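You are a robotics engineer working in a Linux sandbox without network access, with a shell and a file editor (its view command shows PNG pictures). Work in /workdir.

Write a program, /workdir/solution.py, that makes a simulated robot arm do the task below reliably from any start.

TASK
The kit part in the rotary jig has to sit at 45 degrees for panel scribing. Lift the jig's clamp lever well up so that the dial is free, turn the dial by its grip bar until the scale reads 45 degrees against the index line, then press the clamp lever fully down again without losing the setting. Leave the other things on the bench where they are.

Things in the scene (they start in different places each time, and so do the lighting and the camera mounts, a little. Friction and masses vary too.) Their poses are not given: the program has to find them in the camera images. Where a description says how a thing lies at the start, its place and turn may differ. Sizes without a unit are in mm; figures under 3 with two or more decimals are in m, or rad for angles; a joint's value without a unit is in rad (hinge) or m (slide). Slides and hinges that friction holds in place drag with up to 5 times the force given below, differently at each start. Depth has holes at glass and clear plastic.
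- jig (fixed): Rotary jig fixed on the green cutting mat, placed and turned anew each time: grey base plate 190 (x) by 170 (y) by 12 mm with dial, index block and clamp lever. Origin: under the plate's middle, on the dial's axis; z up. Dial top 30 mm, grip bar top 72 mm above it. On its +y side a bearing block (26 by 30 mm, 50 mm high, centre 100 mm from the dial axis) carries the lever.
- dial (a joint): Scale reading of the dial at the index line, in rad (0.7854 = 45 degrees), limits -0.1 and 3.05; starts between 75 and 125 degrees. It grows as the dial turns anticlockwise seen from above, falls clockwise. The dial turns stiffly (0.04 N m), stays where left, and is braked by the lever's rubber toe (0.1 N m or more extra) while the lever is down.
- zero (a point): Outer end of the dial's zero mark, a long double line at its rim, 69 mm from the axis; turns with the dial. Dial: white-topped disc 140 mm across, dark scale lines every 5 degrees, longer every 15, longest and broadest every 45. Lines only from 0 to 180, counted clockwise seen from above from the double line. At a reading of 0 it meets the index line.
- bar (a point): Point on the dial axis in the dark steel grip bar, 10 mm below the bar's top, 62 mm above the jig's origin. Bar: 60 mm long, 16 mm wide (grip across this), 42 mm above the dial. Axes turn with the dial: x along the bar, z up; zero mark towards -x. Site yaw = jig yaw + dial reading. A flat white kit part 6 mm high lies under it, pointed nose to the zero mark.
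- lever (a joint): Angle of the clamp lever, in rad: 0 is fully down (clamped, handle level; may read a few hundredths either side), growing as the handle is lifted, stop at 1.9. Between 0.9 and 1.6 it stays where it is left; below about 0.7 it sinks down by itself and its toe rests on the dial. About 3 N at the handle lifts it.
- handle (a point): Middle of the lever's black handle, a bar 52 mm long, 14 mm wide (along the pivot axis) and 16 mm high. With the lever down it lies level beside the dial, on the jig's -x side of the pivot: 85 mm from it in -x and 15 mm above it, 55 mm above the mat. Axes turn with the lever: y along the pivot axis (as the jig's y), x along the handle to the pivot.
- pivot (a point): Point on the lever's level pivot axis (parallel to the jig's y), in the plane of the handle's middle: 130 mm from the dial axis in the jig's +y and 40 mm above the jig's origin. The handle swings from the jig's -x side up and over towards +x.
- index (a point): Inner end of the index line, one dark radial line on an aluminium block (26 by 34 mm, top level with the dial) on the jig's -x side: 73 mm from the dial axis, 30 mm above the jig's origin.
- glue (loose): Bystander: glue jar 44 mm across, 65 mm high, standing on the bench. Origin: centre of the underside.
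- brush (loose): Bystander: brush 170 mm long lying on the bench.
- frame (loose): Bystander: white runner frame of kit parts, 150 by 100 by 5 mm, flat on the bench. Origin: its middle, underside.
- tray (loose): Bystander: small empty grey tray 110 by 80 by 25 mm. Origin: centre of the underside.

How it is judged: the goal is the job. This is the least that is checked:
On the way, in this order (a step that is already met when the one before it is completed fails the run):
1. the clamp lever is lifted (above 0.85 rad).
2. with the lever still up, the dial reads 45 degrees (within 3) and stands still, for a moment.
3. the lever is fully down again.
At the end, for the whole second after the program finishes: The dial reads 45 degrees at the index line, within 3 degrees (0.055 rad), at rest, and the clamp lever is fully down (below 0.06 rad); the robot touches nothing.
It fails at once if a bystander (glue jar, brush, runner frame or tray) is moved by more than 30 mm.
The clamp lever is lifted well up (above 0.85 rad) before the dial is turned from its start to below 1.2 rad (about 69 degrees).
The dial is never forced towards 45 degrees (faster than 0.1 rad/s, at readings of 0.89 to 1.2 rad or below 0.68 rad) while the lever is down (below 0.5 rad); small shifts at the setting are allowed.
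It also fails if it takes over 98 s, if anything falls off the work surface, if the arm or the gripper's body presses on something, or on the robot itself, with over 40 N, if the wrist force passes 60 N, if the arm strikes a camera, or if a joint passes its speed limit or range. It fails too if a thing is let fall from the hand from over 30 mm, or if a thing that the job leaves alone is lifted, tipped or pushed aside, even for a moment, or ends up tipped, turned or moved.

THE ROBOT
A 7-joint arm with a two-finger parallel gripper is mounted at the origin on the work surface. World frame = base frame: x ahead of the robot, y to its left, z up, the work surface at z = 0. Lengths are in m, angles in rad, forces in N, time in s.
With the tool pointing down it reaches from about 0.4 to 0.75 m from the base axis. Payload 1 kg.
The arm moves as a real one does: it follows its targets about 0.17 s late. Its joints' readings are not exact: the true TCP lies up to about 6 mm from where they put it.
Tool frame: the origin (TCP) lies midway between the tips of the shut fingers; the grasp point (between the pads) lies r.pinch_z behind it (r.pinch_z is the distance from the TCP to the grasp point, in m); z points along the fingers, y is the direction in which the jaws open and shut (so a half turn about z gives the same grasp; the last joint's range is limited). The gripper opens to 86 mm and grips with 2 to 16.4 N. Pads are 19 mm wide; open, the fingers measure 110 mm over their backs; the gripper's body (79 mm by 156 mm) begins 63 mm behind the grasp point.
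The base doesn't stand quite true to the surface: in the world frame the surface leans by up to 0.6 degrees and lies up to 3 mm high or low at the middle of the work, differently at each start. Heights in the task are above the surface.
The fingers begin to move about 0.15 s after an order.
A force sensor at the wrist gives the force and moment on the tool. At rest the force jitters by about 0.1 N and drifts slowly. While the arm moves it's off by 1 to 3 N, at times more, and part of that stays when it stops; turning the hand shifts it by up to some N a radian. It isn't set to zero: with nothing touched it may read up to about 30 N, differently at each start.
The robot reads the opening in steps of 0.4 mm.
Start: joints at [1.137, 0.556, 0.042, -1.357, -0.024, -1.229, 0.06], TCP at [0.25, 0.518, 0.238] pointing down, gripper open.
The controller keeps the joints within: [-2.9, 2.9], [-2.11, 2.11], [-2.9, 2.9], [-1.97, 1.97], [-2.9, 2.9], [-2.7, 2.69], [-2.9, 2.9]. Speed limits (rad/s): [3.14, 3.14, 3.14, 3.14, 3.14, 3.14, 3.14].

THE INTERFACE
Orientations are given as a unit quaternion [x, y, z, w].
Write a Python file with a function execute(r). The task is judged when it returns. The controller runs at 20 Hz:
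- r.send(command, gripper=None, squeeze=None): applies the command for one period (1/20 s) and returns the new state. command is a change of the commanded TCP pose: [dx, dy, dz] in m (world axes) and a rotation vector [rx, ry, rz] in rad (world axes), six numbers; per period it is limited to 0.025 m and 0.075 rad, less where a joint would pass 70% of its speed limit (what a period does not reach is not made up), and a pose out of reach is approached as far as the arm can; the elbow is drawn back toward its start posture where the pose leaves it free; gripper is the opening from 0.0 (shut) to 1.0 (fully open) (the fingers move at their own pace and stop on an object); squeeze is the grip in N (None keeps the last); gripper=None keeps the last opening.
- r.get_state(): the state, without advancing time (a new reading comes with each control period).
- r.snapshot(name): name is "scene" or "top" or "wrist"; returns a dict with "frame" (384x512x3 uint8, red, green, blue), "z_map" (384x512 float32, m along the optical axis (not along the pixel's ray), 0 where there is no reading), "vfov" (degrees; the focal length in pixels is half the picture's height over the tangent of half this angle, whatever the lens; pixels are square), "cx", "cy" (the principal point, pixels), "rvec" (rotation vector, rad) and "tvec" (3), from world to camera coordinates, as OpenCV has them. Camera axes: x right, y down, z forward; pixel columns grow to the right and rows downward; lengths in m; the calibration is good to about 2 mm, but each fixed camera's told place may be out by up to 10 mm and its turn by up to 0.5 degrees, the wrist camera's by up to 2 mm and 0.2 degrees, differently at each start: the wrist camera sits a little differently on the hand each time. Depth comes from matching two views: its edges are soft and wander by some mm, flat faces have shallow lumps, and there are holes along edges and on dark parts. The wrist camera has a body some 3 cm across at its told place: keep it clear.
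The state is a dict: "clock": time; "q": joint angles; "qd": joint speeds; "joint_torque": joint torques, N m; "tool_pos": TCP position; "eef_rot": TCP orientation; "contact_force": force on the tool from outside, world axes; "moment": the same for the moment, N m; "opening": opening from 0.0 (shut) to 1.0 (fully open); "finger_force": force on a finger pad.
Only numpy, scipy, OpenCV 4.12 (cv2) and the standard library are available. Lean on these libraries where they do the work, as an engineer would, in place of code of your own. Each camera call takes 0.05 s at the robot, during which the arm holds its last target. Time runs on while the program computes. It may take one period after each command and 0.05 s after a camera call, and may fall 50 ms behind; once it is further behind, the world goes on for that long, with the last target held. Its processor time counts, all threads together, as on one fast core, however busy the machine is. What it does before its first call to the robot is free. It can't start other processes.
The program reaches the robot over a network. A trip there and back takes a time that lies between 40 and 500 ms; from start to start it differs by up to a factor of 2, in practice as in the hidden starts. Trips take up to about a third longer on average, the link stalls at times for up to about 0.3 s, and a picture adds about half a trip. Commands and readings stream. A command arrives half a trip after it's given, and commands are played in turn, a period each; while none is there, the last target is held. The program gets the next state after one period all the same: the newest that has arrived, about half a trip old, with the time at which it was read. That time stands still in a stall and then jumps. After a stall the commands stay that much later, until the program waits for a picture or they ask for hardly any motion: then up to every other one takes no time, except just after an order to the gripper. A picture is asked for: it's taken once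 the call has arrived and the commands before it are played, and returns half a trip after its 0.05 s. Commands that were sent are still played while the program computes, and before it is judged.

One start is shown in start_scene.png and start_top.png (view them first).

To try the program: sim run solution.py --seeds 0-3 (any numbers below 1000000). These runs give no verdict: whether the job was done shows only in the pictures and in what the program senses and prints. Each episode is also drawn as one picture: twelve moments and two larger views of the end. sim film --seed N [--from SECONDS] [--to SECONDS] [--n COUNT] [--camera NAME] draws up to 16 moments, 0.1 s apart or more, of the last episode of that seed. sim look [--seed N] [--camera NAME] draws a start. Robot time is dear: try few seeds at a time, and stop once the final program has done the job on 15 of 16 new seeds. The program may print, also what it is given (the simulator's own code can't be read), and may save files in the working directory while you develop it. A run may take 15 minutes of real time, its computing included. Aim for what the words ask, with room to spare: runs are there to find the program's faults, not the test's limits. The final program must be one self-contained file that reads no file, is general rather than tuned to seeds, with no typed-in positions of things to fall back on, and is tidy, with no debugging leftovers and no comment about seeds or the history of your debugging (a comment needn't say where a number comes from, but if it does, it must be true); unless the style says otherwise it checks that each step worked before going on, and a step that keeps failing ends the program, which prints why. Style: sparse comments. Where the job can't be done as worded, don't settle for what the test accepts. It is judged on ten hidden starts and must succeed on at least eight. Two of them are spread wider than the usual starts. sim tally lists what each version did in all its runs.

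View /workdir/start_scene.png

View /workdir/start_top.png

```bash
cd /workdir; ls -la; sim --help; sim run --help; sim film --help; sim look --help; python3 -c "import matplotlib; print(1)"; nproc
```

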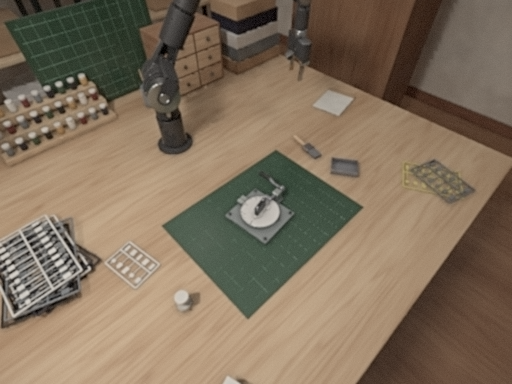

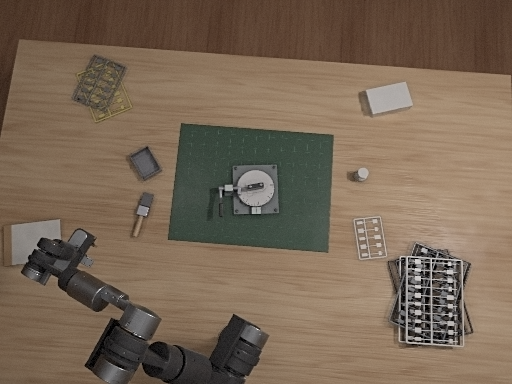

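```text
total 560
drwxr-xr-x  3 agent agent   4096 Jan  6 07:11 .
drwxr-xr-x 23 root  root    4096 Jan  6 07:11 ..
drwxr-xr-x  2 agent agent   4096 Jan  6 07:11 pics
-rw-r--r--  1 agent agent 281551 Jan  1  1970 start_scene.png
-rw-r--r--  1 agent agent 278122 Jan  1  1970 start_top.png
usage: sim [-h] {run,look,film,tally} ...

positional arguments:
  {run,look,film,tally}

options:
  -h, --help            show this help message and exit
usage: sim run [-h] [--seeds SEEDS] [--film] program

positional arguments:
  program

options:
  -h, --help     show this help message and exit
  --seeds SEEDS
  --film
usage: sim film [-h] [--seed SEED] [--from START] [--to STOP] [--n N]
                [--camera CAMERA]

options:
  -h, --help       show this help message and exit
  --seed SEED
  --from START
  --to STOP
  --n N
  --camera CAMERA
usage: sim look [-h] [--seed SEED] [--camera CAMERA]

options:
  -h, --help       show this help message and exit
  --seed SEED
  --camera CAMERA
4
Traceback (most recent call last):
  File "<string>", line 1, in <module>
    import matplotlib; print(1)
    ^^^^^^^^^^^^^^^^^
ModuleNotFoundError: No module named 'matplotlib'
```

```bash
cd /workdir; for s in 0 1 2 3; do sim look --seed $s --camera top; done; sim look --seed 0 --camera wrist; sim look --seed 0; ls pics; sim tally
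```

```text
picture: /workdir/pics/look_1.png
picture: /workdir/pics/look_2.png
picture: /workdir/pics/look_3.png
picture: /workdir/pics/look_4.png
picture: /workdir/pics/look_5.png
picture: /workdir/pics/look_6.png
look_1.png
look_2.png
look_3.png
look_4.png
look_5.png
look_6.png
no runs yet
```

```bash
cd /workdir; python3 -c "
import cv2,numpy as np
I=[cv2.imread(f'pics/look_{i}.png') for i in range(1,7)]
print([i.shape for i in I])
cv2.imwrite('m.png',np.vstack([np.hstack(I[:3]),np.hstack(I[3:])]))"
```

View /workdir/m.png

```text
[(384, 512, 3), (384, 512, 3), (384, 512, 3), (384, 512, 3), (384, 512, 3), (384, 512, 3)]
```

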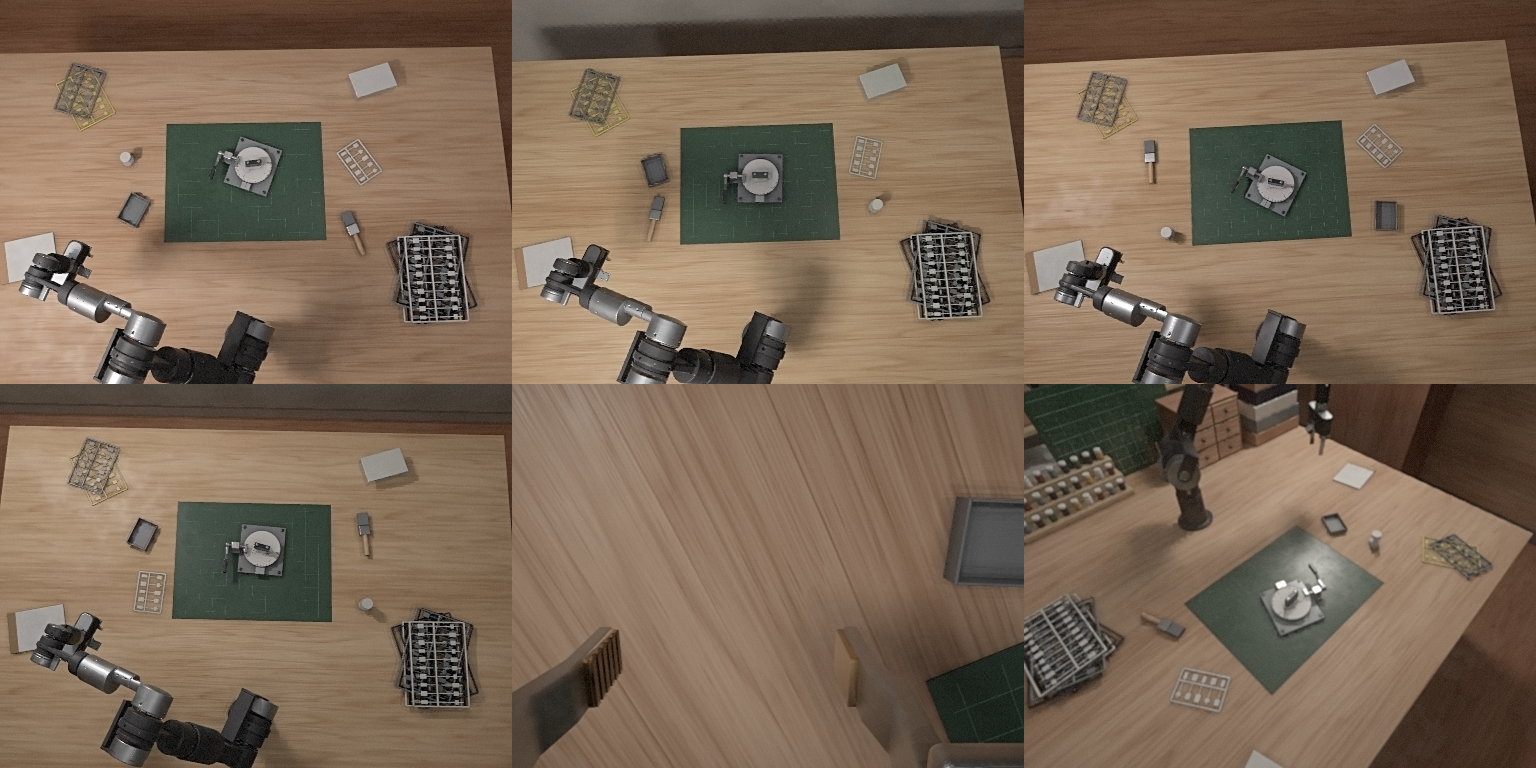

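```bash
cd /workdir; mkdir -p data; cat > explore.py <<'E'
import numpy as np, cv2, pickle, time
from scipy.spatial.transform import Rotation as R
def cloud(s):
    z=s['z_map'];h,w=z.shape;f=h/2/np.tan(np.radians(s['vfov'])/2)
    u,v=np.meshgrid(np.arange(w),np.arange(h))
    P=np.stack([(u-s['cx'])/f*z,(v-s['cy'])/f*z,z],-1)
    return (P-np.ravel(s['tvec']))@R.from_rotvec(np.ravel(s['rvec'])).as_matrix()
def execute(r):
    st=r.get_state();print(st,r.pinch_z)
    out=[]
    def snap(n):
        s=r.snapshot(n);s['state']=r.get_state();s['name']=n;out.append(s);return s
    top=snap('top');snap('scene');w=snap('wrist')
    Rc=R.from_rotvec(np.ravel(w['rvec']));C=-Rc.inv().apply(np.ravel(w['tvec']))
    Rt=R.from_quat(st['eef_rot']);print(Rt.as_matrix(),'cam in tool',Rt.inv().apply(C-st['tool_pos']),(Rt.inv()*Rc.inv()).as_matrix(),w['vfov'],w['cx'],w['cy'])
    P=cloud(top);m=(top['z_map']>0)&(P[...,2]>.02)&(P[...,2]<.08)&(abs(P[...,1])<.18)&(P[...,0]>.38)&(P[...,0]<.8)
    c=np.median(P[m],0);print(c)
    cur=[np.array(st['tool_pos']),Rt]
    def go(p,Rn,T):
        n=int(T*20);dp=p-cur[0];dr=(Rn*cur[1].inv()).as_rotvec()
        s=np.linspace(0,1,n+1);s=np.diff(3*s*s-2*s**3)
        for k in s:r.send(np.r_[dp*k,dr*k])
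        for k in range(16):s=r.send(np.zeros(6))
        cur[:]=[p,Rn];print(s['clock'],np.round(s['tool_pos']-p,4),np.round((R.from_quat(s['eef_rot'])*Rn.inv()).as_rotvec(),4),np.round(s['q'],2),np.round(s['contact_force'],1))
    down=lambda y:R.from_euler('z',y)*R.from_euler('x',np.pi)
    y0=np.arctan2(*Rt.as_matrix()[[1,0],0]);print('yaw',y0)
    yy=0 if abs(y0)<np.pi/2 else np.pi
    go(np.r_[c[:2],.22],down(yy),3);snap('wrist')
    go(np.r_[c[:2],.15],down(yy),1);snap('wrist')
    go(np.r_[c[:2],.11],down(yy),1);snap('wrist')
    go(np.r_[c[:2]+[-.03,.1],.12],down(yy),1);snap('wrist')
    go(np.r_[c[:2],.15],down(yy+1.57),2);snap('wrist')
    go(np.r_[c[:2],.15],down(yy-1.57),4);snap('wrist')
    pickle.dump(out,open('data/ex_%d.pkl'%(time.time()%100000),'wb'))
E
sim run explore.py --seeds 0; ls data
```

```text
seed 0: ran (20.09 s)
  peaks (forces smoothed over 0.04 s; joint_speed as a share of its limit): {'wrist_N': 1.01, 'joint_speed': 0.37}
  printed:
    {'clock': 0.0, 'q': array([ 1.13654608,  0.55586633,  0.04360062, -1.3571402 , -0.0216043 ,
           -1.2293088 ,  0.06033119]), 'qd': array([-0.00706862, -0.00126456, -0.00454333,  0.00090131, -0.00153972,
            0.00272694,  0.00032297]), 'joint_torque': array([-1.78398011e-01, -4.02278155e+01, -1.71245501e+00,  1.25332696e+01,
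           -6.39993340e-01, -2.89177698e-02,  6.33162972e-02]), 'tool_pos': array([0.24934011, 0.51808587, 0.23820883]), 'eef_rot': array([ 0.84712192,  0.53139692, -0.00085243, -0.00101741]), 'contact_force': array([  6.24950497,  12.06010296, -20.20376912]), 'moment': array([ 0.28424033, -0.36497687, -0.13138371]), 'finger_force': 0.0, 'opening': 0.9988543371522095} 0.0115
    [[ 4.35233174e-01  9.00314226e-01 -2.52552046e-03]
     [ 9.00317695e-01 -4.35232557e-01  8.17773783e-04]
     [-3.62935356e-04 -2.62969304e-03 -9.99996476e-01]] cam in tool [ 0.06732094  0.01414814 -0.14513976] [[ 5.47466867e-04 -9.65727921e-01 -2.59555933e-01]
     [ 9.99999771e-01  4.25569459e-04  5.25830526e-04]
     [-3.97350143e-04 -2.59556161e-01  9.65727933e-01]] 52.276652216196645 250.756955421729 190.4626392134972
    [ 0.6372252  -0.01936312  0.03308801]
    yaw 1.1204990438544327
    4.3833 [ 0.0021 -0.0003 -0.0015] [-0.0026  0.0021 -0.    ] [ 0.04  0.74 -0.06 -1.1   0.04 -1.31 -0.02] [  6.5  11.6 -20.6]
    6.4 [ 0.0008 -0.0006 -0.0016] [-0.0027  0.0026 -0.0005] [ 0.01  0.78  0.   -1.22 -0.01 -1.14  0.01] [  7.1  11.4 -20.4]
    8.425 [ 0.001  -0.0005 -0.0004] [-0.0026  0.0008 -0.0004] [-0.01  0.81  0.04 -1.27 -0.03 -1.06  0.03] [  7.1  11.3 -20. ]
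    10.4333 [ 0.001  -0.0016  0.0004] [-0.0028 -0.0003 -0.004 ] [ 0.15  0.75  0.03 -1.37 -0.03 -1.03  0.19] [  7.2  11.2 -20.2]
    13.4667 [ 0.0012 -0.0007  0.0006] [ 0.0002 -0.0032 -0.0004] [-0.15  0.72  0.29 -1.31 -0.21 -1.13 -1.42] [  5.2  12.2 -20.2]
    18.475 [ 0.0012 -0.0007  0.0003] [-0.0003  0.0026 -0.0008] [ 0.09  0.83 -0.17 -1.16  0.14 -1.17  1.49] [  6.4   9.7 -20.3]
seed 0 drawn, picture: /workdir/pics/film_1_0.png
1 run
ex_19540.pkl
```

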